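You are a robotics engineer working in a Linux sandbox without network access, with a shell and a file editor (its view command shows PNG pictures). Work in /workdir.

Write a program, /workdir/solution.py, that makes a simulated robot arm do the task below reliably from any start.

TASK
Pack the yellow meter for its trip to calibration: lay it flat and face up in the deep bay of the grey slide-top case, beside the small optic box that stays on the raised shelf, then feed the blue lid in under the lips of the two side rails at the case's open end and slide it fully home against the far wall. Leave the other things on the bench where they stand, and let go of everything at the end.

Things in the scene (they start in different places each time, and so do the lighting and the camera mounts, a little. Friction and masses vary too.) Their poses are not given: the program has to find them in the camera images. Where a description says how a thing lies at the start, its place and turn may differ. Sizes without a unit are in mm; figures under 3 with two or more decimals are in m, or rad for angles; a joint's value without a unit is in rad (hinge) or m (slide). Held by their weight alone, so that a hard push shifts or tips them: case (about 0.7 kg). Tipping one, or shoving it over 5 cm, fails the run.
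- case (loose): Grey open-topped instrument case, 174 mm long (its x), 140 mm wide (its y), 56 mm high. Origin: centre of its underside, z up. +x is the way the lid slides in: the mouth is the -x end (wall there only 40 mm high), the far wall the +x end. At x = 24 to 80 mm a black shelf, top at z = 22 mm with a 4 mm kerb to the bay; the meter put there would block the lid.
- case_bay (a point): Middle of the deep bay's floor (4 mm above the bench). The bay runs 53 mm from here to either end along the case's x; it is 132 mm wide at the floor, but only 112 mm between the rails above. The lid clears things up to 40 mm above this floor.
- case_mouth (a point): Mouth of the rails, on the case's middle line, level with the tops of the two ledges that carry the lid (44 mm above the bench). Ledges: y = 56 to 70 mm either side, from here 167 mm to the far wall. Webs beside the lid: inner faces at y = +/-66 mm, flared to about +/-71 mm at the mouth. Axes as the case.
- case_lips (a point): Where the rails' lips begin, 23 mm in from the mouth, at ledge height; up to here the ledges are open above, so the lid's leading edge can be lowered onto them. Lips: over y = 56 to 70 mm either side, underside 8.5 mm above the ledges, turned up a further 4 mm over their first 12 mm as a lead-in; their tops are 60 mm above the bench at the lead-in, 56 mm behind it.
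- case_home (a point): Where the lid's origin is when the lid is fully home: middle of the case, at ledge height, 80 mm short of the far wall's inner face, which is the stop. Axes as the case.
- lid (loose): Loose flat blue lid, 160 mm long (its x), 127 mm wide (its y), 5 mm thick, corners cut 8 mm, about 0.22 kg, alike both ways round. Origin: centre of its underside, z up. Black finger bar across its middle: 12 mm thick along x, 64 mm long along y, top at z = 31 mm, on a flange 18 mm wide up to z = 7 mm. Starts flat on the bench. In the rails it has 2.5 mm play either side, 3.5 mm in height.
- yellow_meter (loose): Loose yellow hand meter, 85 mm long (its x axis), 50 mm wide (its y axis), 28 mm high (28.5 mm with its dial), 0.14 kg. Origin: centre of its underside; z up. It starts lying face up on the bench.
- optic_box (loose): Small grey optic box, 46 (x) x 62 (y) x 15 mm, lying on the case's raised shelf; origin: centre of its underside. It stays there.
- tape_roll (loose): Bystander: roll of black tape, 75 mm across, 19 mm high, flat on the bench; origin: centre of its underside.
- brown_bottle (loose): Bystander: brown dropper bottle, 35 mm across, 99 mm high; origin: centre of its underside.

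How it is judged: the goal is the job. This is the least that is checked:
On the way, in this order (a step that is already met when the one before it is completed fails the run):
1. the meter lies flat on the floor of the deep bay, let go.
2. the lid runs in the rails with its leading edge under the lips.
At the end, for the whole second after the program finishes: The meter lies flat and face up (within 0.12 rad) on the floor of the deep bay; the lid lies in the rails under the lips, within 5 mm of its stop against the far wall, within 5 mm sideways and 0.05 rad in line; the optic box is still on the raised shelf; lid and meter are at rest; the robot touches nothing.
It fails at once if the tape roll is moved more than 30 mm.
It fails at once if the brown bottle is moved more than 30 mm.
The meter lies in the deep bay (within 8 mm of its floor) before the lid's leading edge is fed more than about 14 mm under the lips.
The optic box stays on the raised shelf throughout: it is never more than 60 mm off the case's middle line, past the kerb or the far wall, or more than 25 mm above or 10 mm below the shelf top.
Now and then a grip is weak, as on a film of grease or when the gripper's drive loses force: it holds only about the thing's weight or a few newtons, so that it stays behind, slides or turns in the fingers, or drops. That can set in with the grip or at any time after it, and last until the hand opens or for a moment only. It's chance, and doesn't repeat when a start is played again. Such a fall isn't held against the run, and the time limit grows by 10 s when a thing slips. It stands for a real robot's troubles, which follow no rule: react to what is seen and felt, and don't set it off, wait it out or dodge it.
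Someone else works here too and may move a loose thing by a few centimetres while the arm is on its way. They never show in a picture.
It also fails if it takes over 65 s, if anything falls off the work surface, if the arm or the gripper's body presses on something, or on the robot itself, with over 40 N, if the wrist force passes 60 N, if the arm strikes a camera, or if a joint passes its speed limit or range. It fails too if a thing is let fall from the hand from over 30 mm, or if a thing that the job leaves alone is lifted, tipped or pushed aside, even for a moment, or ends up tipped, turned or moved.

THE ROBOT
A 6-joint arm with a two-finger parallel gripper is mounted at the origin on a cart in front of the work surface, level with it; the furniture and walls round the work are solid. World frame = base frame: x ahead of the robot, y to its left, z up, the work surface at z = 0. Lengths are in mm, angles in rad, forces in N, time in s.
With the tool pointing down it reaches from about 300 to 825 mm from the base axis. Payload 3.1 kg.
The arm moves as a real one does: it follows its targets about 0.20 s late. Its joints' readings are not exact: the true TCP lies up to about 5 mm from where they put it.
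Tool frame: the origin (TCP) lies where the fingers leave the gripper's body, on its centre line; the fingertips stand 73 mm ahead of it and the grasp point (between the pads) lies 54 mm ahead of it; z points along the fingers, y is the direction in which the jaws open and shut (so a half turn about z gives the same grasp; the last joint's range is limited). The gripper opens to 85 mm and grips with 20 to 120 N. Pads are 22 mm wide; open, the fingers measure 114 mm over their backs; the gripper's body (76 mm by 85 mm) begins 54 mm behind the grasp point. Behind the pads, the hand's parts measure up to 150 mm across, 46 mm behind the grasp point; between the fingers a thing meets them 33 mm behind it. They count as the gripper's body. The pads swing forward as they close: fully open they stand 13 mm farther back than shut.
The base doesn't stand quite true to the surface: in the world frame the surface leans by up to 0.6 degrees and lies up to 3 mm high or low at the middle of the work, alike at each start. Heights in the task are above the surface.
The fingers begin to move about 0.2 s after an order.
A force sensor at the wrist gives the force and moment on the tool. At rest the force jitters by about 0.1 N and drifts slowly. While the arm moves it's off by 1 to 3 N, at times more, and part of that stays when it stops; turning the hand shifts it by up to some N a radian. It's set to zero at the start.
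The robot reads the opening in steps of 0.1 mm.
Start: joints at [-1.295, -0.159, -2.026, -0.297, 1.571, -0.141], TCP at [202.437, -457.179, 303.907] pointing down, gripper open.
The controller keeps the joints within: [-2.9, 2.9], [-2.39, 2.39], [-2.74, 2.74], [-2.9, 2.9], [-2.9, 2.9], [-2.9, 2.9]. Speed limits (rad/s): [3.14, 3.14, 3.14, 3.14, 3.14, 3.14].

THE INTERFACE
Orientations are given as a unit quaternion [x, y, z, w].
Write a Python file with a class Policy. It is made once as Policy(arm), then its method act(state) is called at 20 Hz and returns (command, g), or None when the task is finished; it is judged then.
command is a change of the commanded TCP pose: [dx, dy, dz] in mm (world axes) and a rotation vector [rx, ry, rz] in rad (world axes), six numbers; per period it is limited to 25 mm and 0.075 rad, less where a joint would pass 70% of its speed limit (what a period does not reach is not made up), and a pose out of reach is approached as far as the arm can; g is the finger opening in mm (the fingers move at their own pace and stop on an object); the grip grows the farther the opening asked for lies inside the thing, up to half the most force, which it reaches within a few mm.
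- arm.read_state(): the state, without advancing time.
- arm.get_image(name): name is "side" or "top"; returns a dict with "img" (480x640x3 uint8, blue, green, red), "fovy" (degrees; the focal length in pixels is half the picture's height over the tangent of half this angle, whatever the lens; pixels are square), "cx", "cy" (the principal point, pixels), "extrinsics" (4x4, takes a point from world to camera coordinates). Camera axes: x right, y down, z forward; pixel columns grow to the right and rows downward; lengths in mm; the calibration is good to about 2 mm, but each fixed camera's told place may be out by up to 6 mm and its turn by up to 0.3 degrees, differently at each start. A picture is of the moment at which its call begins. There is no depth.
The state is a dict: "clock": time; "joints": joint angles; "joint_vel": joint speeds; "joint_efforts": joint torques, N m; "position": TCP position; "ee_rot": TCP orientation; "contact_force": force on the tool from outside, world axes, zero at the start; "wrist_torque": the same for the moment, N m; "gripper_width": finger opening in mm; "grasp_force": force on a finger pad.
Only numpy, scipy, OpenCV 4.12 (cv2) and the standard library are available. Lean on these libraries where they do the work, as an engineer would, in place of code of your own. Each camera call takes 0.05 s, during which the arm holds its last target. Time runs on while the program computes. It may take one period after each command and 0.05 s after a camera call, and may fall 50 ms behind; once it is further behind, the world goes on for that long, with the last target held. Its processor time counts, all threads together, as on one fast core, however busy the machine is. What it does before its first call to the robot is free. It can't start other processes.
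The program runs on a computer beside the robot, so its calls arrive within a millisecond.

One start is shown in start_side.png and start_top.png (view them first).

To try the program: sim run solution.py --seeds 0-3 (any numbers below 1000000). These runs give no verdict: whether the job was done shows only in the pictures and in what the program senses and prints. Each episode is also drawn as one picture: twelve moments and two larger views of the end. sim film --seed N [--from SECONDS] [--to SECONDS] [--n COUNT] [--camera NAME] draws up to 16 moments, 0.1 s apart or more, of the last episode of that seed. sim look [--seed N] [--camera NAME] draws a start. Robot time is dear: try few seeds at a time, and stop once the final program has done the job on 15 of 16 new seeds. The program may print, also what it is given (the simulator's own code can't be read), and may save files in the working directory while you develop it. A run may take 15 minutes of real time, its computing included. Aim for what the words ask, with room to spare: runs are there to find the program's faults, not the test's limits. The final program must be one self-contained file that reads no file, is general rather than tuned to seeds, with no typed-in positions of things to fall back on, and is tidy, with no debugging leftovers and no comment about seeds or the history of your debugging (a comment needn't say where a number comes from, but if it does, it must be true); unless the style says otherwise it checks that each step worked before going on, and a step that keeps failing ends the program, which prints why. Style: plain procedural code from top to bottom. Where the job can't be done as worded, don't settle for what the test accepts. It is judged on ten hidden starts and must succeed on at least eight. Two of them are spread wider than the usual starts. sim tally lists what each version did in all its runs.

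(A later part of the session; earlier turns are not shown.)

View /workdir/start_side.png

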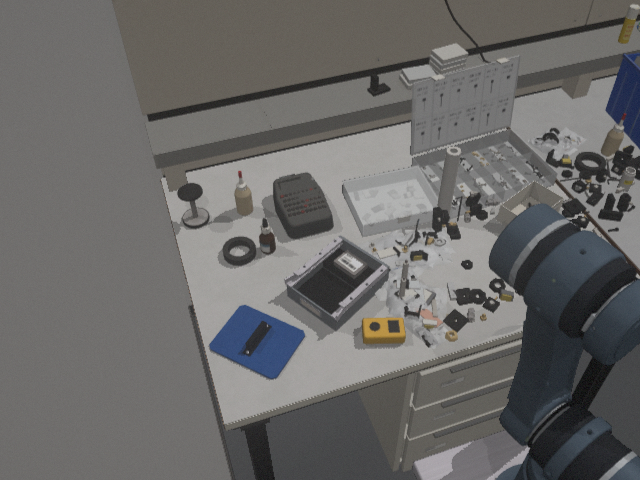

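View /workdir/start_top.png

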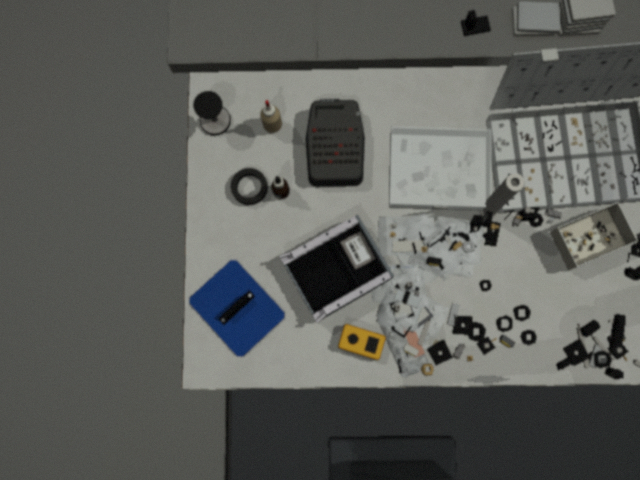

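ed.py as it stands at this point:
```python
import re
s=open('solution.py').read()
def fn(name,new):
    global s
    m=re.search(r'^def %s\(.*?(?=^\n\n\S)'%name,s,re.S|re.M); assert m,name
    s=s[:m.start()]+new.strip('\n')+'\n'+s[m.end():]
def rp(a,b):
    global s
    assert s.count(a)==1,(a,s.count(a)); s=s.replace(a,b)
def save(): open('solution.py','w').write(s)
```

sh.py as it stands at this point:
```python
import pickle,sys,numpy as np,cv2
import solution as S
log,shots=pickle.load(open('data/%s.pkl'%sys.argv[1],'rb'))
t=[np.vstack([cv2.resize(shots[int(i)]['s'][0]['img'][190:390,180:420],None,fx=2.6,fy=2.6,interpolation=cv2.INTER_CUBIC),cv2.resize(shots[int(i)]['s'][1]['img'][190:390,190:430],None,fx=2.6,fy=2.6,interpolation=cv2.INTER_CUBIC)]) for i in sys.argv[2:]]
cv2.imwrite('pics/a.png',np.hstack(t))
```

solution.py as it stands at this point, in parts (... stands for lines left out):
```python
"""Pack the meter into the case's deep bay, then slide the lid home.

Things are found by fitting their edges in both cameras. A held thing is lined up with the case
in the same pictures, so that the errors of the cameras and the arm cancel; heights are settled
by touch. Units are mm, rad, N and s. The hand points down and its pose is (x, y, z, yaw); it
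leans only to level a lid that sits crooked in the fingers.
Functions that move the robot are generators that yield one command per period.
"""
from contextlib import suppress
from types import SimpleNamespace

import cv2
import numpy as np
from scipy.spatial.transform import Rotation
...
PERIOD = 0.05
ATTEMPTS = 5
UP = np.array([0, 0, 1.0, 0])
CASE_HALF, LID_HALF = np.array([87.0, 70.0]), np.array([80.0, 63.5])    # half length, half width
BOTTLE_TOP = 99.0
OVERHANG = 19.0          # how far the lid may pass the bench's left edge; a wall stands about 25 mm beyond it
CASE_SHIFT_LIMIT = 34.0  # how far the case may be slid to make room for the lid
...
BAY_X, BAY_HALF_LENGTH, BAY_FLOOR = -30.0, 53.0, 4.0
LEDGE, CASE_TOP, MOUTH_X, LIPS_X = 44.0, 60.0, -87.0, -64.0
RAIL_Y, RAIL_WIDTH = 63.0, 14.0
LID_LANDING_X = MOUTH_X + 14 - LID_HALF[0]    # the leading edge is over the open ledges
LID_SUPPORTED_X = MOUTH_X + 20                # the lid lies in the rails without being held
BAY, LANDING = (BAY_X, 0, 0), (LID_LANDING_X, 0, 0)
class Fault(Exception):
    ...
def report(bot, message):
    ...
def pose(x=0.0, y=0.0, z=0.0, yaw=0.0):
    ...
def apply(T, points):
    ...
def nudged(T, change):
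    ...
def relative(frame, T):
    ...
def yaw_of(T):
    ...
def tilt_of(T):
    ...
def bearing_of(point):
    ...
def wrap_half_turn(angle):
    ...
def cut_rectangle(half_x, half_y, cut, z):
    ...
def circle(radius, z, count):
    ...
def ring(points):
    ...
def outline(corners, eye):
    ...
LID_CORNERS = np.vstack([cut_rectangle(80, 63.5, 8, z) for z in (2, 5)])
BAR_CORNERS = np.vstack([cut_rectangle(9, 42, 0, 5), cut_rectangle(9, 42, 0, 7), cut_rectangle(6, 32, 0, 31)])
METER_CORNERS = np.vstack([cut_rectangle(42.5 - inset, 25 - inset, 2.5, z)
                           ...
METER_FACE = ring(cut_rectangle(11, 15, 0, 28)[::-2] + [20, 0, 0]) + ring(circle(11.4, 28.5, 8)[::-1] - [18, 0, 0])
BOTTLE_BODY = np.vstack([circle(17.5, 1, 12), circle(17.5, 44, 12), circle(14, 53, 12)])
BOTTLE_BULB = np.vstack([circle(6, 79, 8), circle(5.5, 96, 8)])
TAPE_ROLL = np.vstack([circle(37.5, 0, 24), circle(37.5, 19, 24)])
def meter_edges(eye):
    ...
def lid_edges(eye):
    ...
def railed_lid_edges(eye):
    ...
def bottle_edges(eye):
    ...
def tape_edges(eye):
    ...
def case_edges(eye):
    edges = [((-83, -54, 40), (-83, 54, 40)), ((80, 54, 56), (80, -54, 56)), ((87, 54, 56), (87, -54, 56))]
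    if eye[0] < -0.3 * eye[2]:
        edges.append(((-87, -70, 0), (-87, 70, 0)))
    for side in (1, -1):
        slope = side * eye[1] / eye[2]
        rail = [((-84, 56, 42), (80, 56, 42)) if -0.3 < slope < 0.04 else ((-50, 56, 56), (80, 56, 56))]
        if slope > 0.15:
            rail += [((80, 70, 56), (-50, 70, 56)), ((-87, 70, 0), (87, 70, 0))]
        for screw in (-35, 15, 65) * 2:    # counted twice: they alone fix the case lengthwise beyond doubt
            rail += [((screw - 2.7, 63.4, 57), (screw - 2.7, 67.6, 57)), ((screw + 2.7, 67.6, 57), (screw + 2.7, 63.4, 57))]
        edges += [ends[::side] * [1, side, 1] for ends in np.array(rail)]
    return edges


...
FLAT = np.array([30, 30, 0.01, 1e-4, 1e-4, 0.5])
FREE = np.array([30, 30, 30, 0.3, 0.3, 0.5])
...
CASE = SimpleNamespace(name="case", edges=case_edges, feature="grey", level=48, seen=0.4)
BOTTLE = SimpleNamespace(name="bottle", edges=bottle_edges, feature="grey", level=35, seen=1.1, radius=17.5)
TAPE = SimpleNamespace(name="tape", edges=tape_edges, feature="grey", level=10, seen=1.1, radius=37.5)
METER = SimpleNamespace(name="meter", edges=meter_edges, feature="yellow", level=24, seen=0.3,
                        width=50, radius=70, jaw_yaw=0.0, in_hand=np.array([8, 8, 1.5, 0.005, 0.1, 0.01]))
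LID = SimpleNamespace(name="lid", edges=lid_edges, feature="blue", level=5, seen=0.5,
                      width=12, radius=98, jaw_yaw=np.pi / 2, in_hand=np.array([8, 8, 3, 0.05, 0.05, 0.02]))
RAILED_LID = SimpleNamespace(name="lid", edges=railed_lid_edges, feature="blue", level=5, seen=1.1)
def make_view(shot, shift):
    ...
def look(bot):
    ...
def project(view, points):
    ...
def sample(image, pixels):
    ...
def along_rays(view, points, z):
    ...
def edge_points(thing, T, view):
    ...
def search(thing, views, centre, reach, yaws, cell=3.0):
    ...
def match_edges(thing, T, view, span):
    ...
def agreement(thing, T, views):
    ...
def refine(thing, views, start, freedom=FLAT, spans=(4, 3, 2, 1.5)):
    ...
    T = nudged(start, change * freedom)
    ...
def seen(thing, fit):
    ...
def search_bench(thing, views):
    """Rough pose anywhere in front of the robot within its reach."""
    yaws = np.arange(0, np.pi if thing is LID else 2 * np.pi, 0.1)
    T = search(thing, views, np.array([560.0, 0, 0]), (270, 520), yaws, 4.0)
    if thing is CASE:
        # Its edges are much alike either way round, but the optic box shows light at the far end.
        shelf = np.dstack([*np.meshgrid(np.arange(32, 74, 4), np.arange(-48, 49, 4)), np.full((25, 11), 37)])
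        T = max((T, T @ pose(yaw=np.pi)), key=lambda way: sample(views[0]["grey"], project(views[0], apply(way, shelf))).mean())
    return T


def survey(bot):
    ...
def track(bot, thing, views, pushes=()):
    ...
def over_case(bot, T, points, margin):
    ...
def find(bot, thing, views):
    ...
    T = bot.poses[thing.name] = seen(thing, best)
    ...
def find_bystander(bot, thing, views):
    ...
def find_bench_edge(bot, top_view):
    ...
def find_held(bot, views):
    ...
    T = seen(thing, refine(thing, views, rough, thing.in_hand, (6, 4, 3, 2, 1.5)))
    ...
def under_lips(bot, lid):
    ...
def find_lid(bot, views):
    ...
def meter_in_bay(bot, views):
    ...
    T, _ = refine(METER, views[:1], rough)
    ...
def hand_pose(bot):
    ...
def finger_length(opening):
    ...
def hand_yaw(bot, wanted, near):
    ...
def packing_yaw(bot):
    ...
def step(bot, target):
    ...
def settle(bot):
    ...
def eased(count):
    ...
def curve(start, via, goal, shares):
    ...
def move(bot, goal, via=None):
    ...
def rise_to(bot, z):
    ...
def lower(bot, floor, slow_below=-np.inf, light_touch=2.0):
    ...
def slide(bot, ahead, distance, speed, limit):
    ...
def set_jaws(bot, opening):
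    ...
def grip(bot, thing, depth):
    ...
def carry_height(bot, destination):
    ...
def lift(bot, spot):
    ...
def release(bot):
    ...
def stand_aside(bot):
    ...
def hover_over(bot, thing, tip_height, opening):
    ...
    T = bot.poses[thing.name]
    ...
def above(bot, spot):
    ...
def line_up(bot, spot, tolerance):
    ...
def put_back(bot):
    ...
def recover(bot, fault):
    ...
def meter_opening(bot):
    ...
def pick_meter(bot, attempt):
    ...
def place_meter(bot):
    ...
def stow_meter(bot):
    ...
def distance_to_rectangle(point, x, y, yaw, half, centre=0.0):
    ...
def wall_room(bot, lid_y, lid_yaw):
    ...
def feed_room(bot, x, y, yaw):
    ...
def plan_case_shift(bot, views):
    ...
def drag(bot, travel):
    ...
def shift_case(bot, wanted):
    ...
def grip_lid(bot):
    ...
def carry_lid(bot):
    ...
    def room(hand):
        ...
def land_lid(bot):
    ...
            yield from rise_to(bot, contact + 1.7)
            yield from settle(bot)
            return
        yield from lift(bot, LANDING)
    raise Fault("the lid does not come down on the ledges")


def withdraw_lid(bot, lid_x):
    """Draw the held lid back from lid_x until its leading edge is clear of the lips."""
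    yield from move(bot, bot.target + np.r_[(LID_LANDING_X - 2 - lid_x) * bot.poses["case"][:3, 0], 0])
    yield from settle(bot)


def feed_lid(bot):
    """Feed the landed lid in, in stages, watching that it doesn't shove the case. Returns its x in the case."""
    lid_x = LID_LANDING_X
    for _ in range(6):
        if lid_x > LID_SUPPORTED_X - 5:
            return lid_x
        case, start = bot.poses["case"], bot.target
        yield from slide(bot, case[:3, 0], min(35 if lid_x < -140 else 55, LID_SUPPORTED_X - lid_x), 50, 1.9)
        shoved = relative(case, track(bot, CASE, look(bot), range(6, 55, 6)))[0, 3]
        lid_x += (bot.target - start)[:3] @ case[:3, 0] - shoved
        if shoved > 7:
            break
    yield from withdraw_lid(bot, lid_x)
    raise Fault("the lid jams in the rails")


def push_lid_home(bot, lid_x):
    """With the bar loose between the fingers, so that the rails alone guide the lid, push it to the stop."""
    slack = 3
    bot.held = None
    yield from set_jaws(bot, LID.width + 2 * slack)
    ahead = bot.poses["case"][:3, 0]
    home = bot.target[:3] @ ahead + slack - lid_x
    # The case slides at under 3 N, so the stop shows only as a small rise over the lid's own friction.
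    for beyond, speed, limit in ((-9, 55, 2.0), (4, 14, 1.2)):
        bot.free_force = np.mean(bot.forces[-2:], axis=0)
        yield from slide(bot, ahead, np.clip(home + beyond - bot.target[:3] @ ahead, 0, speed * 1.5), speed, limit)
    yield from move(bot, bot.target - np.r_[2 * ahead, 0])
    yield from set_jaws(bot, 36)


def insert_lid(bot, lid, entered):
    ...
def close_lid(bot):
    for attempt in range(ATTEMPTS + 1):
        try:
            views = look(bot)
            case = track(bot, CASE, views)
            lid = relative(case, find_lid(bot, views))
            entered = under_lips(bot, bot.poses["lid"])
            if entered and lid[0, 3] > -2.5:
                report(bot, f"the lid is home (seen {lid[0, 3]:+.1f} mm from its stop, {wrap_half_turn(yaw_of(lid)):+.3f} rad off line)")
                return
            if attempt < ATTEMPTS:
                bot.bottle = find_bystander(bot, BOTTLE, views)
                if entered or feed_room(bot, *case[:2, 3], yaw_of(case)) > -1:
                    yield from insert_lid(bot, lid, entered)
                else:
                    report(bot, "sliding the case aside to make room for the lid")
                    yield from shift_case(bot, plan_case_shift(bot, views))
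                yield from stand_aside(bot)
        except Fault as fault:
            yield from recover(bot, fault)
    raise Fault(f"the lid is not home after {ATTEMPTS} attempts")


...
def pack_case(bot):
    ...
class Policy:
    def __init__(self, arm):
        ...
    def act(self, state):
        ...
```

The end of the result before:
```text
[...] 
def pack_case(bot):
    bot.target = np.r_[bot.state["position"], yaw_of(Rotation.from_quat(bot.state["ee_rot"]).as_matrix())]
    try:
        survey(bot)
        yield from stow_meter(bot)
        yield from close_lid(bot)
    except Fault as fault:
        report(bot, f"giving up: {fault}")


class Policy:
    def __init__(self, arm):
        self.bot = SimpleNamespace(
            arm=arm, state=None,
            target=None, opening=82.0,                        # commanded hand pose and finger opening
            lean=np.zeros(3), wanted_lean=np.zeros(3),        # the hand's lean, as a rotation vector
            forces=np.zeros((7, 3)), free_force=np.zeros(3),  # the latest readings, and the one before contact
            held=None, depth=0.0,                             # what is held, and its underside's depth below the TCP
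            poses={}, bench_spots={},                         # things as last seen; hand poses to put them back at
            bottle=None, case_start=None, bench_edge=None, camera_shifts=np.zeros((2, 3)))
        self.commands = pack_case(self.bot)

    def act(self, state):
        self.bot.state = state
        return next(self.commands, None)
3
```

```bash
cd /workdir; cat > e12.py <<'E'
from ed import *
fn('withdraw_lid','''
def withdraw_lid(bot, lid_x):
    """Draw the held lid back from lid_x until its leading edge is clear of the lips."""
    try:
        yield from move(bot, bot.target + np.r_[(LID_LANDING_X - 2 - lid_x) * bot.poses["case"][:3, 0], 0])
    except Fault:
        yield from release(bot)    # lifting it from under the lips would lift the case
        raise
    yield from settle(bot)
''')
rp('''        shoved = relative(case, track(bot, CASE, look(bot), range(6, 55, 6)))[0, 3]
''','''        with suppress(Fault):    # should the arm hide the case, the force limit alone guards this stage
            track(bot, CASE, look(bot), range(6, 55, 6))
        shoved = relative(case, bot.poses["case"])[0, 3]
''')
rp("The case slides at under 3 N","The case slides at about 3 N")
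rp('''        T = max((T, T @ pose(yaw=np.pi)), key=lambda way: sample(views[0]["grey"], project(views[0], apply(way, shelf))).mean())
''','''        ways = [T, T @ pose(yaw=np.pi)]
        T = max(ways, key=lambda way: sample(views[0]["grey"], project(views[0], apply(way, shelf))).mean())
''')
rp('''                report(bot, f"the lid is home (seen {lid[0, 3]:+.1f} mm from its stop, {wrap_half_turn(yaw_of(lid)):+.3f} rad off line)")
''','''                skew = wrap_half_turn(yaw_of(lid))
                report(bot, f"the lid is home (seen {lid[0, 3]:+.1f} mm from its stop, {skew:+.3f} rad off line)")
''')
rp('''        for screw in (-35, 15, 65) * 2:    # counted twice: they alone fix the case lengthwise beyond doubt
            rail += [((screw - 2.7, 63.4, 57), (screw - 2.7, 67.6, 57)), ((screw + 2.7, 67.6, 57), (screw + 2.7, 63.4, 57))]
''','''        for x in (-35, 15, 65) * 2:    # the screws count twice: they fix the case lengthwise when its ends are hidden
            rail += [((x - 2.7, 63.4, 57), (x - 2.7, 67.6, 57)), ((x + 2.7, 67.6, 57), (x + 2.7, 63.4, 57))]
''')
rp('''leans only to level a lid that sits crooked in the fingers.
Functions that move the robot are generators that yield one command per period.
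''','''leans only to level a lid that sits crooked in the fingers. Where the wall or the bottle leaves
no room to feed the lid, the case is first slid a little way aside.

Functions that move the robot are generators that yield one command per period. A step that
fails raises Fault; the hand is then emptied and the step begun again from a fresh look.
''')
save()
E
python3 e12.py; awk 'length>125' solution.py; sed -n 340,645p solution.py | head -330; sim run solution.py --seeds 200-203
```

```text
    fits = [refine(thing, views, search(thing, views, tile, (115, 115), [0]), FLAT * [1, 1, 1, 1, 1, 1e-3]) for tile in tiles]
        yaws = yaw_of(last) + np.arange(-0.56, 0.57, 0.08)
        others = [refine(thing, views, search(thing, views, last[:3, 3], (70, 70), yaws))]
    moved = max(others, key=lambda fit: fit[1])
    bot.poses[thing.name] = seen(thing, moved if moved[1] > same[1] + 0.08 else same)
    return bot.poses[thing.name]


def over_case(bot, T, points, margin):
    """Which of the points, given in the frame T, lie over the case or within margin of it."""
    return (np.abs(apply(relative(bot.poses["case"], T), points)[:, :2]) < CASE_HALF + margin).all(axis=1)


def find(bot, thing, views):
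    """Pose of the meter or the lid: flat on the bench or, once it has been handled, also propped on the case."""
    rough = search_bench(thing, views)
    best = refine(thing, views, search(thing, views, rough[:3, 3], (15, 15), yaw_of(rough) + np.array([-0.05, 0, 0.05])))
    if thing.name in bot.bench_spots:
        rough = search_bench(thing, views[:1])
        to_beat = best[1] + 0.15
        for z in (5, 17, 30, 43, 56):
            start = pose(*along_rays(views[0], rough[:3, 3], z), yaw_of(rough))
            T, score = refine(thing, views, start, FREE, (8, 6, 5, 4, 3, 2, 1.5))
            if score > to_beat and over_case(bot, T, edge_points(thing, T, views[0])[0], 5).any():
                best, to_beat = (T, score), score
    T = bot.poses[thing.name] = seen(thing, best)
    if tilt_of(T) > 1.0:
        raise Fault(f"the {thing.name} has fallen on its side")
    return T


def find_bystander(bot, thing, views):
    """Where the bottle or the tape stands (x, y), or None if it doesn't show near the case."""
    mouth = apply(bot.poses["case"], [MOUTH_X, 0, 0])
    tiles = [mouth + [dx, dy, 0] for dx in (-220, 0, 220) for dy in (-220, 0, 220)]    # its outline changes with its place
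    fits = [refine(thing, views, search(thing, views, tile, (115, 115), [0]), FLAT * [1, 1, 1, 1, 1, 1e-3]) for tile in tiles]
    T, score = max(fits, key=lambda fit: fit[1])
    return T[:2, 3] if score > thing.seen else None


def find_bench_edge(bot, top_view):
    """The y of the bench's left edge: the sharpest fall in brightness that runs all along x."""
    x, y = bot.poses["case"][:2, 3]
    xs, ys = x + np.arange(-180, 200, 6), y + np.arange(60, 520)
    grey = sample(top_view["grey"], project(top_view, np.dstack([*np.meshgrid(xs, ys), np.zeros((len(ys), len(xs)))])))
    fall = np.median(grey[:-8] - grey[8:], axis=1)
    return ys[np.argmax(fall) + 4] if fall.max() > 0.12 else np.inf


def find_held(bot, views):
    """Pose of the thing in the hand, which must still be about level."""
    thing = bot.held
    x, y, z, yaw = hand_pose(bot)
    yaws = yaw - thing.jaw_yaw + np.array([0, np.pi] if thing is METER else [0])
    rough = search(thing, views, np.array([x, y, z - bot.depth]), (24, 24), yaws)
    T = seen(thing, refine(thing, views, rough, thing.in_hand, (6, 4, 3, 2, 1.5)))
    if tilt_of(T) + np.linalg.norm(bot.lean) > 0.2:
        raise Fault(f"the {thing.name} has turned in the fingers by {tilt_of(T):.2f} rad")
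    return T


def under_lips(bot, lid):
    """Whether the lid lies between the rails with its leading edge at or past the start of the lips."""
    lid = relative(bot.poses["case"], lid)
    x, y, z = max((apply(lid, [end, 0, 0]) for end in (LID_HALF[0], -LID_HALF[0])), key=lambda point: point[0])
    return x > LIPS_X - 3 and abs(y) < 8 and abs(z - LEDGE) < 8 and abs(wrap_half_turn(yaw_of(lid))) < 0.15


def find_lid(bot, views):
    """Pose of the lid, in the rails or anywhere else."""
    case = bot.poses["case"]
    rough = search(RAILED_LID, views, apply(case, [-60, 0, LEDGE - 2]), (75, 75), [yaw_of(case)])
    T, score = refine(RAILED_LID, views, rough, np.array([30, 5, 5, 0.01, 0.1, 0.05]), (6, 4, 3, 2, 1.5))
    if score < RAILED_LID.seen or not under_lips(bot, T) or relative(case, T)[0, 3] < -115:
        return find(bot, LID, views)
    bot.poses["lid"] = T
    return T


def meter_in_bay(bot, views):
    """Whether the meter lies face up and level on the floor of the deep bay."""
    case = bot.poses["case"]
    rough = search(METER, views[:1], apply(case, [BAY_X, 0, BAY_FLOOR]), (45, 45), np.arange(0, 2 * np.pi, 0.1))
    T, _ = refine(METER, views[:1], rough)
    corners = apply(relative(case, T), METER_CORNERS)
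    clear_of_walls = np.abs(corners[:, 0] - BAY_X).max() < BAY_HALF_LENGTH - 2 and np.abs(corners[:, 1]).max() < 54
    stereo, _ = refine(METER, views, T, FREE, (8, 6, 4, 3, 2, 1.5))
    inside = abs(relative(case, T)[0, 3] - BAY_X) < 32 and abs(relative(case, T)[1, 3]) < 45
    on_floor = clear_of_walls or (inside and stereo[2, 3] < BAY_FLOOR + 5 and tilt_of(stereo) < 0.14)
    dark_face = sample(views[0]["yellow"], project(views[0], apply(T, [[20, 0, 28], [-18, 0, 28]]))).max() < 0.3
    return on_floor and dark_face and agreement(METER, T, views[:1]) > METER.seen


# ---------------------------------------------------------------- motion

def hand_pose(bot):
    """The measured pose, with the yaw in the same turn as the target's."""
    yaw = yaw_of(Rotation.from_quat(bot.state["ee_rot"]).as_matrix())
    return np.r_[bot.state["position"], bot.target[3] + wrap_half_turn(yaw - bot.target[3])]


def finger_length(opening):
    """From the TCP to the fingertips, which swing back as the jaws open."""
    return 73 - 13 * (opening / 85) ** 2.3


def hand_yaw(bot, wanted, near):
    """The yaw equivalent to wanted that is closest to near and within the last joint's range."""
    yaw = near + wrap_half_turn(wanted - near)
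    twist = yaw - bearing_of(bot.poses["case"][:, 3])
    return yaw - np.pi * np.sign(twist) if abs(twist) > 2.4 else yaw


def packing_yaw(bot):
    """The hand's yaw with the jaws opening along the case."""
    case = bot.poses["case"]
    return hand_yaw(bot, yaw_of(case) + np.pi / 2, bearing_of(case[:, 3]))


def step(bot, target):
    """One period towards target and the wanted lean; notices when the held thing is lost."""
    change = target - bot.target
    change /= max(1, np.linalg.norm(change[:3]) / 24.5, abs(change[3]) / 0.07)
    lean = bot.lean + np.clip(bot.wanted_lean - bot.lean, -0.012, 0.012)
    turn = Rotation.from_rotvec(lean) * Rotation.from_euler("z", change[3]) * Rotation.from_rotvec(-bot.lean)
    bot.target, bot.lean = bot.target + change, lean
    yield np.r_[change[:3], turn.as_rotvec()], bot.opening
    bot.forces = np.vstack([bot.forces[1:], bot.state["contact_force"]])
    if bot.held and bot.state["gripper_width"] < bot.held.width - 8:
        lost, bot.held, bot.opening = bot.held, None, bot.held.width + 12
        raise Fault(f"the {lost.name} slipped out of the fingers")


def settle(bot):
    """Wait for the arm to come to rest on its target. Returns whether it got there."""
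    for _ in range(18):
        error = np.linalg.norm((hand_pose(bot) - bot.target) * [1, 1, 1, 150])
        if error < 1.2 and np.abs(bot.state["joint_vel"]).max() < 0.02 and np.allclose(bot.lean, bot.wanted_lean):
            return True
        yield from step(bot, bot.target)
    return False


def eased(count):
    """From 0 to 1 in count steps, starting and ending gently."""
    return (1 - np.cos(np.linspace(0, np.pi, count + 1))) / 2


def curve(start, via, goal, shares):
    s = shares[:, None]
    return (1 - s) ** 2 * start + 2 * s * (1 - s) * via + s ** 2 * goal


def move(bot, goal, via=None):
    """Smooth move, bent towards via if given; stops at a knock."""
    start, goal = bot.target, np.array(goal, float)
    via = (start + goal) / 2 if via is None else via
    path = curve(start, via, goal, eased(40))
    rates = np.diff(path, axis=0) * 40
    wrist_rates = rates[:, 3] - np.diff(bearing_of(path.T)) * 40
    fastest = np.linalg.norm(rates[:, :3], axis=1).max()
    speed, acceleration = (280, 700) if bot.held else (460, 1400)
    duration = max(fastest / speed, np.sqrt(np.pi * fastest / acceleration),
                   np.abs(rates[:, 3]).max() / 1.35, np.abs(wrist_rates).max() / 1.7, 0.2)
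    rising = goal[2] - start[2] > np.linalg.norm((goal - start)[:2])
    for target in curve(start, via, goal, eased(int(duration / PERIOD) + 1))[1:]:
        yield from step(bot, target)
        jumps = np.linalg.norm(bot.forces[-2:] - np.median(bot.forces[:-2], axis=0), axis=1)
        if jumps.min() > 9 and not rising:
            yield from step(bot, hand_pose(bot) + 3 * UP)
            raise Fault("the hand knocked against something")


def rise_to(bot, z):
    if z > bot.target[2]:
        yield from move(bot, bot.target + (z - bot.target[2]) * UP)


def lower(bot, floor, slow_below=-np.inf, light_touch=2.0):
    """Go down until the hand meets something or reaches floor. Returns the height of contact, or None."""
    bot.free_force = np.median(bot.forces[-5:], axis=0)
    speed, height = 0.0, hand_pose(bot)[2]
    while height > floor + 0.8:
        speed = min(speed + 8, 40, 12 + 4 * max(bot.target[2] - slow_below, 0))
        yield from step(bot, bot.target - np.clip(bot.target[2] - floor, 0.05, speed * PERIOD) * UP)
        height = hand_pose(bot)[2]
        threshold = light_touch if height < slow_below else 4.0
        if (bot.forces[-1] - bot.free_force)[2] > threshold or bot.target[2] < height - 25:
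            yield from step(bot, bot.target + (height + 0.5 - bot.target[2]) * UP)
            return height
    return None


def slide(bot, ahead, distance, speed, limit):
    """Move in the direction ahead, giving way to forces across it, until the resistance stays over limit."""
    end = bot.target[:3] @ ahead + distance
    for tick in range(int(distance / speed / PERIOD) + 16):
        forces = bot.forces - bot.free_force
        left = end - hand_pose(bot)[:3] @ ahead
        if (-forces[-3:] @ ahead).min() > limit:
            yield from step(bot, bot.target + np.r_[(end - left - bot.target[:3] @ ahead) * ahead, 0])
            return
        if left < 1 and end - bot.target[:3] @ ahead < 0.1:
            return
        across = forces[-1] - (forces[-1] @ ahead) * ahead
        give = np.clip(0.06 * (across - np.clip(across, -1.5, 1.5)), -0.3, 0.3)
        advance = min(speed * PERIOD * min(1, (tick + 1) / 6), end - bot.target[:3] @ ahead)
        yield from step(bot, bot.target + np.r_[advance * ahead + give, 0])


def set_jaws(bot, opening):
    """Open or close, and wait until the fingers have stopped."""
    bot.opening = opening
    widths = []
    while len(widths) < 7 or (np.ptp(widths[-3:]) > 0.3 and len(widths) < 30):
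        yield from step(bot, bot.target)
        widths.append(bot.state["gripper_width"])


def grip(bot, thing, depth):
    """Close on the thing, whose underside is depth below the TCP."""
    yield from set_jaws(bot, thing.width - 12)
    width = bot.state["gripper_width"]
    if not thing.width - 5 < width < thing.width + 12:
        yield from set_jaws(bot, min(width + 20, 85))
        raise Fault(f"the fingers closed to {width:.0f} mm, not on the {thing.name}")
    bot.held, bot.depth = thing, depth


def carry_height(bot, destination):
    """The hand's height for taking the held thing to destination: over the case, and over the bottle if that is near."""
    path = np.linspace(bot.target[:2], destination[:2], 9)
    clear = bot.bottle is not None and np.linalg.norm(path - bot.bottle, axis=1).min() > bot.held.radius + BOTTLE.radius + 25
    return bot.depth + (CASE_TOP if clear else BOTTLE_TOP) + 13 + 40 * tilt_of(bot.poses[bot.held.name])


def lift(bot, spot):
    """Raise the held thing for its way to spot, a point of the case's frame."""
    yield from rise_to(bot, carry_height(bot, apply(bot.poses["case"], spot)))
    yield from settle(bot)
    if bot.state["grasp_force"] < 20:
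        raise Fault(f"the grip on the {bot.held.name} is weak")


def release(bot):
    bot.held = None
    yield from set_jaws(bot, bot.state["gripper_width"] + 12)


def stand_aside(bot):
    """Rise clear of everything and swing to the right of the things, out of both cameras' way."""
    yield from rise_to(bot, CASE_TOP + 90)
    bot.wanted_lean = np.zeros(3)
    bearing = min(bearing_of(T[:, 3]) for T in bot.poses.values()) - 0.33
    goal = np.array([440 * np.cos(bearing), 440 * np.sin(bearing), 230, bot.target[3]])
    yield from move(bot, goal, (bot.target + goal) / 2 + 35 * UP)
    for _ in range(5):
        yield from step(bot, bot.target)


def hover_over(bot, thing, tip_height, opening):
    """Bring the open hand over the thing, and follow it if it has been moved. Returns its pose."""
    bot.opening = opening
    T = bot.poses[thing.name]
    for _ in range(3):
        yaw = hand_yaw(bot, yaw_of(T) + thing.jaw_yaw, packing_yaw(bot))
        goal = np.r_[T[:2, 3], max(T[2, 3] + tip_height, CASE_TOP + 10) + finger_length(opening), yaw]
        via = (bot.target + goal) / 2
        if np.linalg.norm((goal - bot.target)[:2]) > 90:
            via[:2] *= (np.linalg.norm(goal[:2]) * np.linalg.norm(bot.target[:2])) / (via[:2] @ via[:2])
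            via[2] = max(bot.target[2], goal[2] + 50)
        yield from move(bot, goal, via)
        if not (yield from settle(bot)):
            # Commands are relative and the first reading includes some sag: take up the difference.
            bot.target = hand_pose(bot)
        if T[2, 3] > 1 or tilt_of(T) > 0.01:
            return T
        before = T
        with suppress(Fault):    # the hand may hide what little of it shows in the clutter
            T = track(bot, thing, look(bot))
        if np.linalg.norm(T[:2, 3] - before[:2, 3]) < 5 and abs(yaw_of(relative(before, T))) < 0.08:
            bot.bench_spots[thing.name] = goal
            return before
    raise Fault(f"the {thing.name} does not stay still")


def above(bot, spot):
    """The hand pose, at the present height, for packing at spot, a point of the case's frame."""
    return np.r_[apply(bot.poses["case"], spot)[:2], bot.target[2], packing_yaw(bot)]


def line_up(bot, spot, tolerance):
    """Bring the held thing into line with the case, above spot. Returns the thing's pose."""
    for _ in range(5):
        yield from settle(bot)
        hand, views = hand_pose(bot), look(bot)
        case, T = track(bot, CASE, views), find_held(bot, views)
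        if bot.held is LID and feed_room(bot, *case[:2, 3], yaw_of(case)) < -3:
            raise Fault("the case has been moved to where the lid has no room")
        # The meter's yaw is known better from the jaws than from the part of it that shows.
        turn = wrap_half_turn(yaw_of(case) - yaw_of(T) if bot.held is LID else packing_yaw(bot) - hand[3])
        shift = (apply(case, spot) - T[:3, 3])[:2]
        crooked = bot.held is LID and tilt_of(T) > 0.03
        if crooked:
            levelling = np.cross(T[:3, 2], UP[:3])
            bot.wanted_lean = bot.lean + levelling
            shift += bot.depth * np.cross(levelling, UP[:3])[:2]
seed 200: ran (39.38 s, 2.38 s of it while the program computed)
  peaks (forces smoothed over 0.04 s; joint_speed as a share of its limit): {'wrist_N': 9.72, 'joint_speed': 0.38}
  printed:
    16.1 s: the meter lies face up in the bay
    38.0 s: the lid is home (seen -0.1 mm from its stop, -0.003 rad off line)
seed 201: ran (39.44 s, 2.24 s of it while the program computed)
  peaks (forces smoothed over 0.04 s; joint_speed as a share of its limit): {'wrist_N': 9.78, 'joint_speed': 0.52}
  printed:
    16.5 s: the meter lies face up in the bay
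    38.0 s: the lid is home (seen -0.6 mm from its stop, -0.001 rad off line)
seed 202: ran (38.4 s, 2.3 s of it while the program computed)
  peaks (forces smoothed over 0.04 s; joint_speed as a share of its limit): {'wrist_N': 8.87, 'joint_speed': 0.27}
  printed:
    16.3 s: the meter lies face up in the bay
    36.9 s: the lid is home (seen -0.1 mm from its stop, +0.001 rad off line)
seed 203: ran (40.4 s, 2.65 s of it while the program computed)
  peaks (forces smoothed over 0.04 s; joint_speed as a share of its limit): {'wrist_N': 8.3, 'joint_speed': 0.51}; upsets: ['yellow_meter was moved 23 mm at 3.8 s']
  printed:
    17.5 s: the meter lies face up in the bay
    38.9 s: the lid is home (seen +0.4 mm from its stop, -0.000 rad off line)
seed 200 drawn, picture: /workdir/pics/film_48_200.png
seed 201 drawn, picture: /workdir/pics/film_48_201.png
seed 202 drawn, picture: /workdir/pics/film_48_202.png
seed 203 drawn, picture: /workdir/pics/film_48_203.png
4 run
```

View /workdir/pics/film_48_203.png

```bash
cd /workdir; sim run solution.py --seeds 204-209 | grep -v -e drawn -e printed
```

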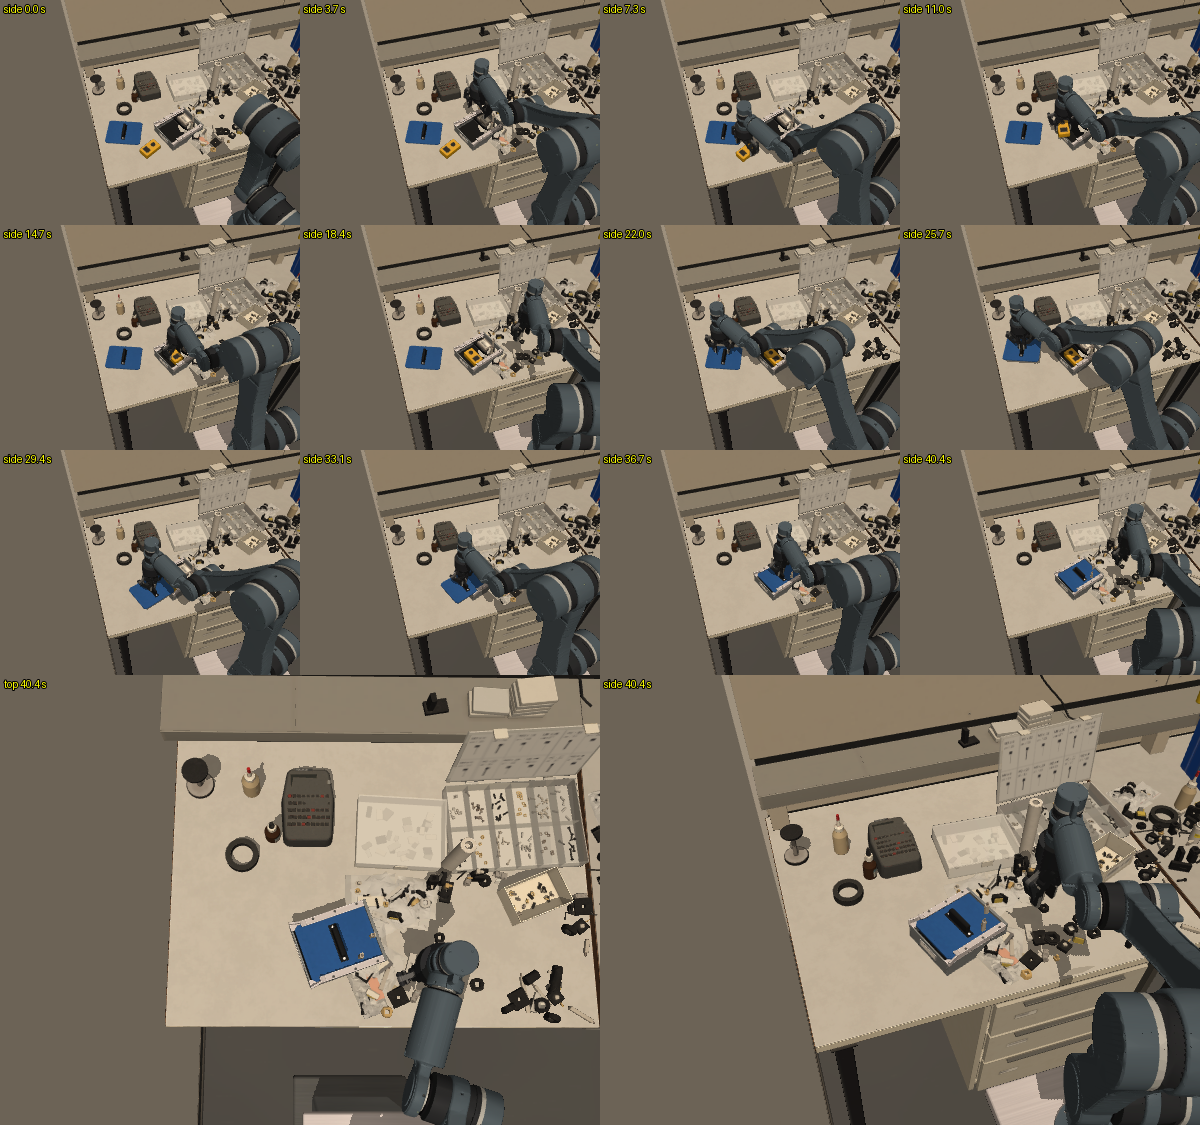

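```text
seed 204: ran (40.14 s, 2.14 s of it while the program computed)
  peaks (forces smoothed over 0.04 s; joint_speed as a share of its limit): {'wrist_N': 6.29, 'joint_speed': 0.39}
    16.2 s: the meter lies face up in the bay
    38.7 s: the lid is home (seen +0.2 mm from its stop, -0.001 rad off line)
seed 205: ran (42.08 s, 1.88 s of it while the program computed)
  peaks (forces smoothed over 0.04 s; joint_speed as a share of its limit): {'wrist_N': 6.73, 'joint_speed': 0.44}; upsets: ['yellow_meter was moved 21 mm at 3.7 s']
    18.5 s: the meter lies face up in the bay
    40.7 s: the lid is home (seen +0.5 mm from its stop, -0.003 rad off line)
seed 206: ran (41.69 s, 2.14 s of it while the program computed)
  peaks (forces smoothed over 0.04 s; joint_speed as a share of its limit): {'wrist_N': 8.55, 'joint_speed': 0.54}; upsets: ['yellow_meter was moved 22 mm at 3.6 s']
    17.1 s: the meter lies face up in the bay
    40.3 s: the lid is home (seen -1.0 mm from its stop, +0.001 rad off line)
seed 207: ran (39.5 s, 2.8 s of it while the program computed)
  peaks (forces smoothed over 0.04 s; joint_speed as a share of its limit): {'wrist_N': 6.81, 'joint_speed': 0.42}; upsets: ['yellow_meter was moved 16 mm at 3.2 s']
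    17.1 s: the meter lies face up in the bay
    38.0 s: the lid is home (seen -0.3 mm from its stop, -0.000 rad off line)
seed 208: ran (38.73 s, 2.52 s of it while the program computed)
  peaks (forces smoothed over 0.04 s; joint_speed as a share of its limit): {'wrist_N': 6.17, 'joint_speed': 0.33}
    16.7 s: the meter lies face up in the bay
    37.3 s: the lid is home (seen -0.6 mm from its stop, -0.002 rad off line)
seed 209: ran (39.19 s, 2.34 s of it while the program computed)
  peaks (forces smoothed over 0.04 s; joint_speed as a share of its limit): {'wrist_N': 8.56, 'joint_speed': 0.33}
    16.0 s: the meter lies face up in the bay
    37.7 s: the lid is home (seen -0.7 mm from its stop, -0.001 rad off line)
6 run
```

```bash
cd /workdir; sim run solution.py --seeds 210-215 | grep -v -e drawn -e printed; sim tally | tail -3; python3 -c "
import cv2,glob,numpy as np
t=[]
for s in range(200,216):
  im=cv2.imread(sorted(glob.glob('pics/film_*_%d.png'%s))[-1])[800:1030,170:420].copy(); im=cv2.resize(im,None,fx=1.8,fy=1.8,interpolation=cv2.INTER_CUBIC); cv2.putText(im,str(s),(2,20),0,.7,(0,0,255),2); t.append(im)
cv2.imwrite('pics/a.png',np.vstack([np.hstack(t[i:i+4]) for i in range(0,16,4)]))"
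```

View /workdir/pics/a.png

```text
seed 210: ran (54.71 s, 3.81 s of it while the program computed)
  peaks (forces smoothed over 0.04 s; joint_speed as a share of its limit): {'wrist_N': 6.56, 'joint_speed': 0.35}; upsets: ['yellow_meter was moved 23 mm at 3.3 s']
    9.1 s: the meter slipped out of the fingers
    24.3 s: the meter lies face up in the bay
    31.2 s: the lid slipped out of the fingers
    53.3 s: the lid is home (seen -0.6 mm from its stop, -0.002 rad off line)
seed 211: ran (39.22 s, 1.87 s of it while the program computed)
  peaks (forces smoothed over 0.04 s; joint_speed as a share of its limit): {'wrist_N': 9.05, 'joint_speed': 0.49}; upsets: ['yellow_meter was moved 22 mm at 3.4 s']
    16.4 s: the meter lies face up in the bay
    37.8 s: the lid is home (seen -0.3 mm from its stop, +0.000 rad off line)
seed 212: ran (50.82 s, 3.12 s of it while the program computed)
  peaks (forces smoothed over 0.04 s; joint_speed as a share of its limit): {'wrist_N': 10.14, 'joint_speed': 0.49}
    17.3 s: the meter lies face up in the bay
    17.3 s: sliding the case aside to make room for the lid
    49.4 s: the lid is home (seen +0.1 mm from its stop, +0.000 rad off line)
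seed 213: ran (37.91 s, 1.71 s of it while the program computed)
  peaks (forces smoothed over 0.04 s; joint_speed as a share of its limit): {'wrist_N': 7.65, 'joint_speed': 0.35}
    15.8 s: the meter lies face up in the bay
    36.5 s: the lid is home (seen -0.3 mm from its stop, +0.001 rad off line)
seed 214: ran (39.68 s, 1.68 s of it while the program computed)
  peaks (forces smoothed over 0.04 s; joint_speed as a share of its limit): {'wrist_N': 6.71, 'joint_speed': 0.52}; upsets: ['yellow_meter was moved 24 mm at 3.4 s']
    18.0 s: the meter lies face up in the bay
    38.3 s: the lid is home (seen -0.5 mm from its stop, -0.000 rad off line)
seed 215: ran (39.54 s, 2.34 s of it while the program computed)
  peaks (forces smoothed over 0.04 s; joint_speed as a share of its limit): {'wrist_N': 8.11, 'joint_speed': 0.48}; upsets: ['yellow_meter was moved 25 mm at 3.8 s']
    17.0 s: the meter lies face up in the bay
    38.1 s: the lid is home (seen -1.6 mm from its stop, -0.004 rad off line)
6 run
version 17, dev121.py: 1 runs, on seeds 121; peak wrist force 7 N, highest fall 6 mm, largest shift of a thing to be left alone 0 mm
version 18, dev118.py: 1 runs, on seeds 118; peak wrist force 6 N, highest fall 7 mm, largest shift of a thing to be left alone 0 mm
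version 19, solution.py as it stands: 16 runs, on seeds 200-215; peak wrist force 10 N, highest fall 39 mm, largest shift of a thing to be left alone 0 mm
```

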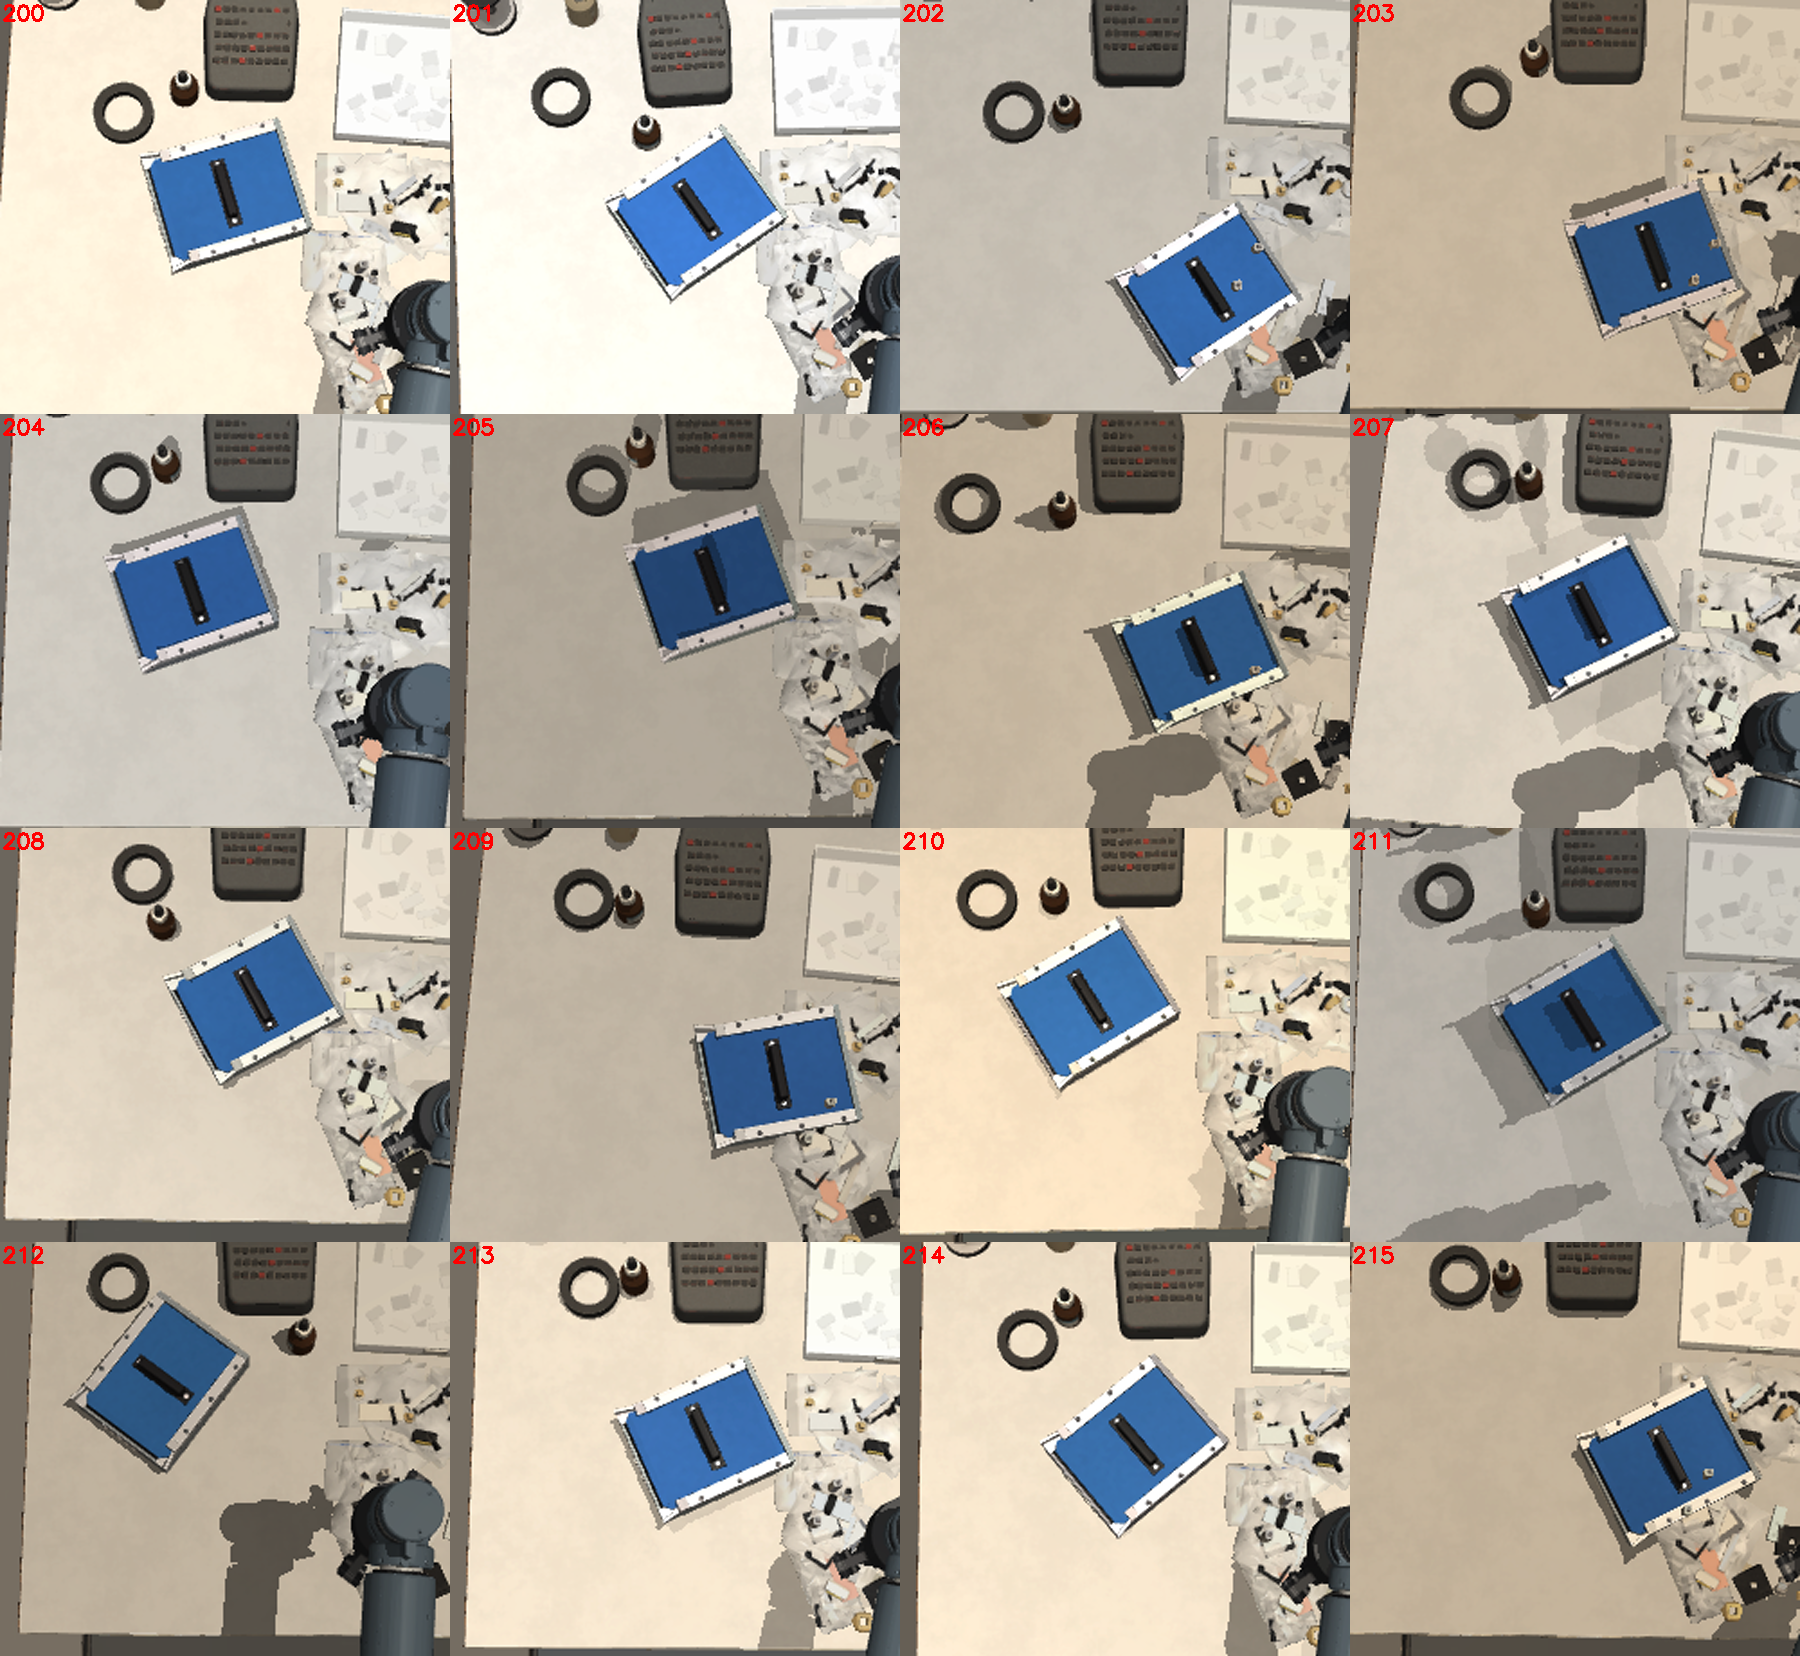

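```bash
cd /workdir; sim tally | cut -c1-140 | tail -10; sim film --seed 210 --from 8.2 --to 9.7 --n 16; sim film --seed 210 --from 30.2 --to 31.7 --n 16
```

```text
version 10, dev.py: 1 runs, on seeds 101; peak wrist force 20 N, highest fall 0 mm, largest shift of a thing to be left alone 0 mm
version 11, dev.py: 3 runs, on seeds 101,107,112; peak wrist force 14 N, highest fall 0 mm, largest shift of a thing to be left alone 0 mm
version 12, dev.py: 2 runs, on seeds 101,107; peak wrist force 13 N, highest fall 0 mm, largest shift of a thing to be left alone 0 mm
version 13, dev.py: 2 runs, on seeds 101,139; peak wrist force 9 N, highest fall 0 mm, largest shift of a thing to be left alone 0 mm
version 14, dev121.py: 1 runs, on seeds 121; peak wrist force 7 N, highest fall 11 mm, largest shift of a thing to be left alone 0 mm
version 15, dev122.py: 1 runs, on seeds 122; peak wrist force 8 N, highest fall 18 mm, largest shift of a thing to be left alone 0 mm
version 16, dev124.py: 1 runs, on seeds 124; peak wrist force 8 N, highest fall 2 mm, largest shift of a thing to be left alone 0 mm
version 17, dev121.py: 1 runs, on seeds 121; peak wrist force 7 N, highest fall 6 mm, largest shift of a thing to be left alone 0 mm
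version 18, dev118.py: 1 runs, on seeds 118; peak wrist force 6 N, highest fall 7 mm, largest shift of a thing to be left alone 0 mm
version 19, solution.py as it stands: 16 runs, on seeds 200-215; peak wrist force 10 N, highest fall 39 mm, largest shift of a thing to be l
picture: /workdir/pics/part_2_210.png
picture: /workdir/pics/part_3_210.png
```

View /workdir/pics/part_2_210.png

View /workdir/pics/part_3_210.png

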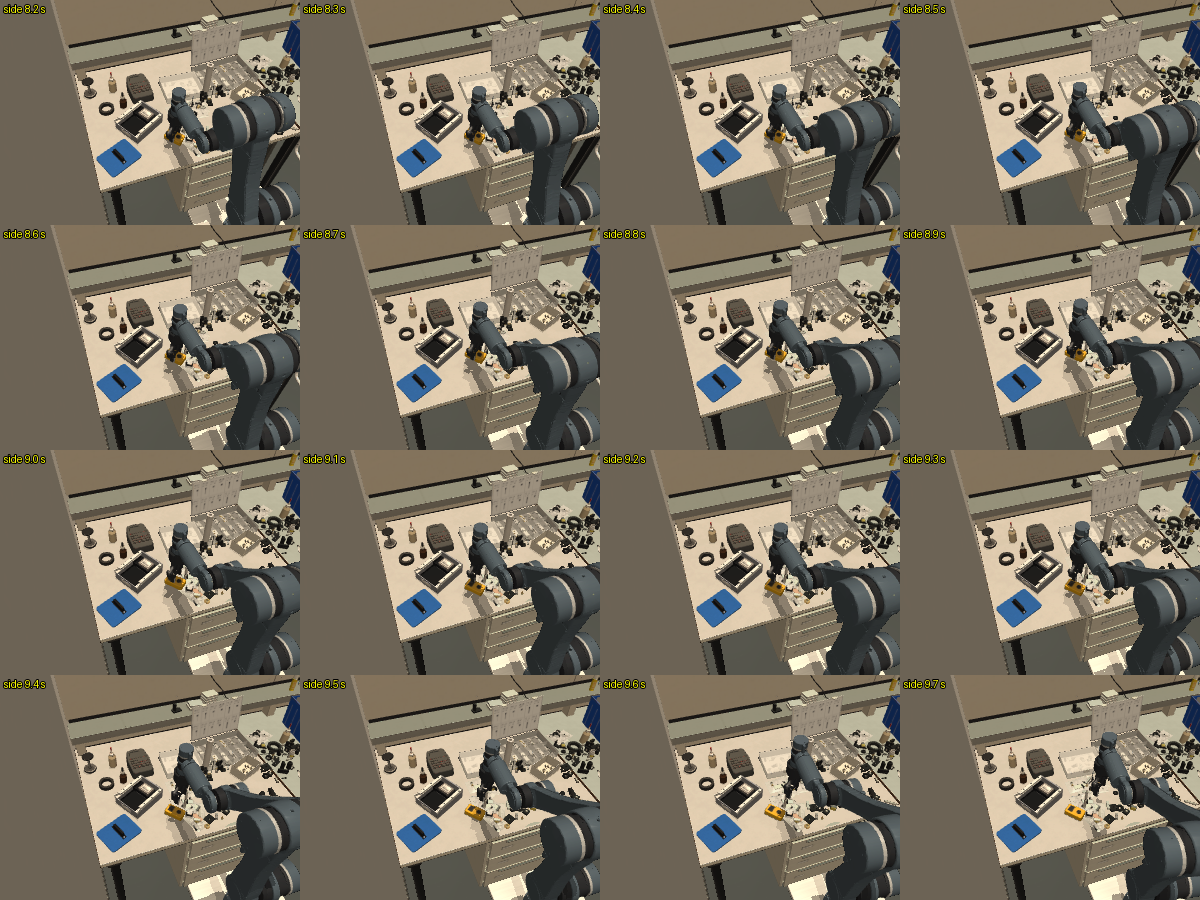

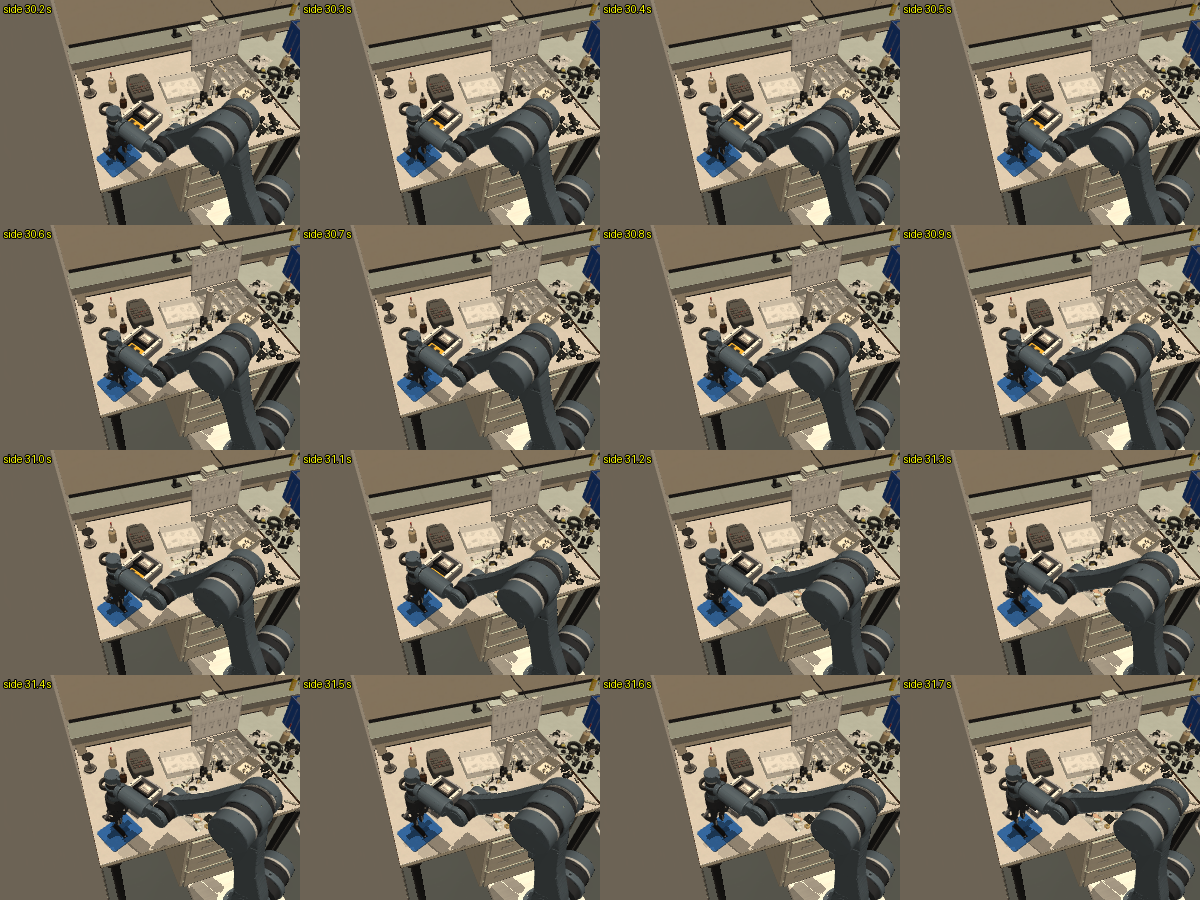

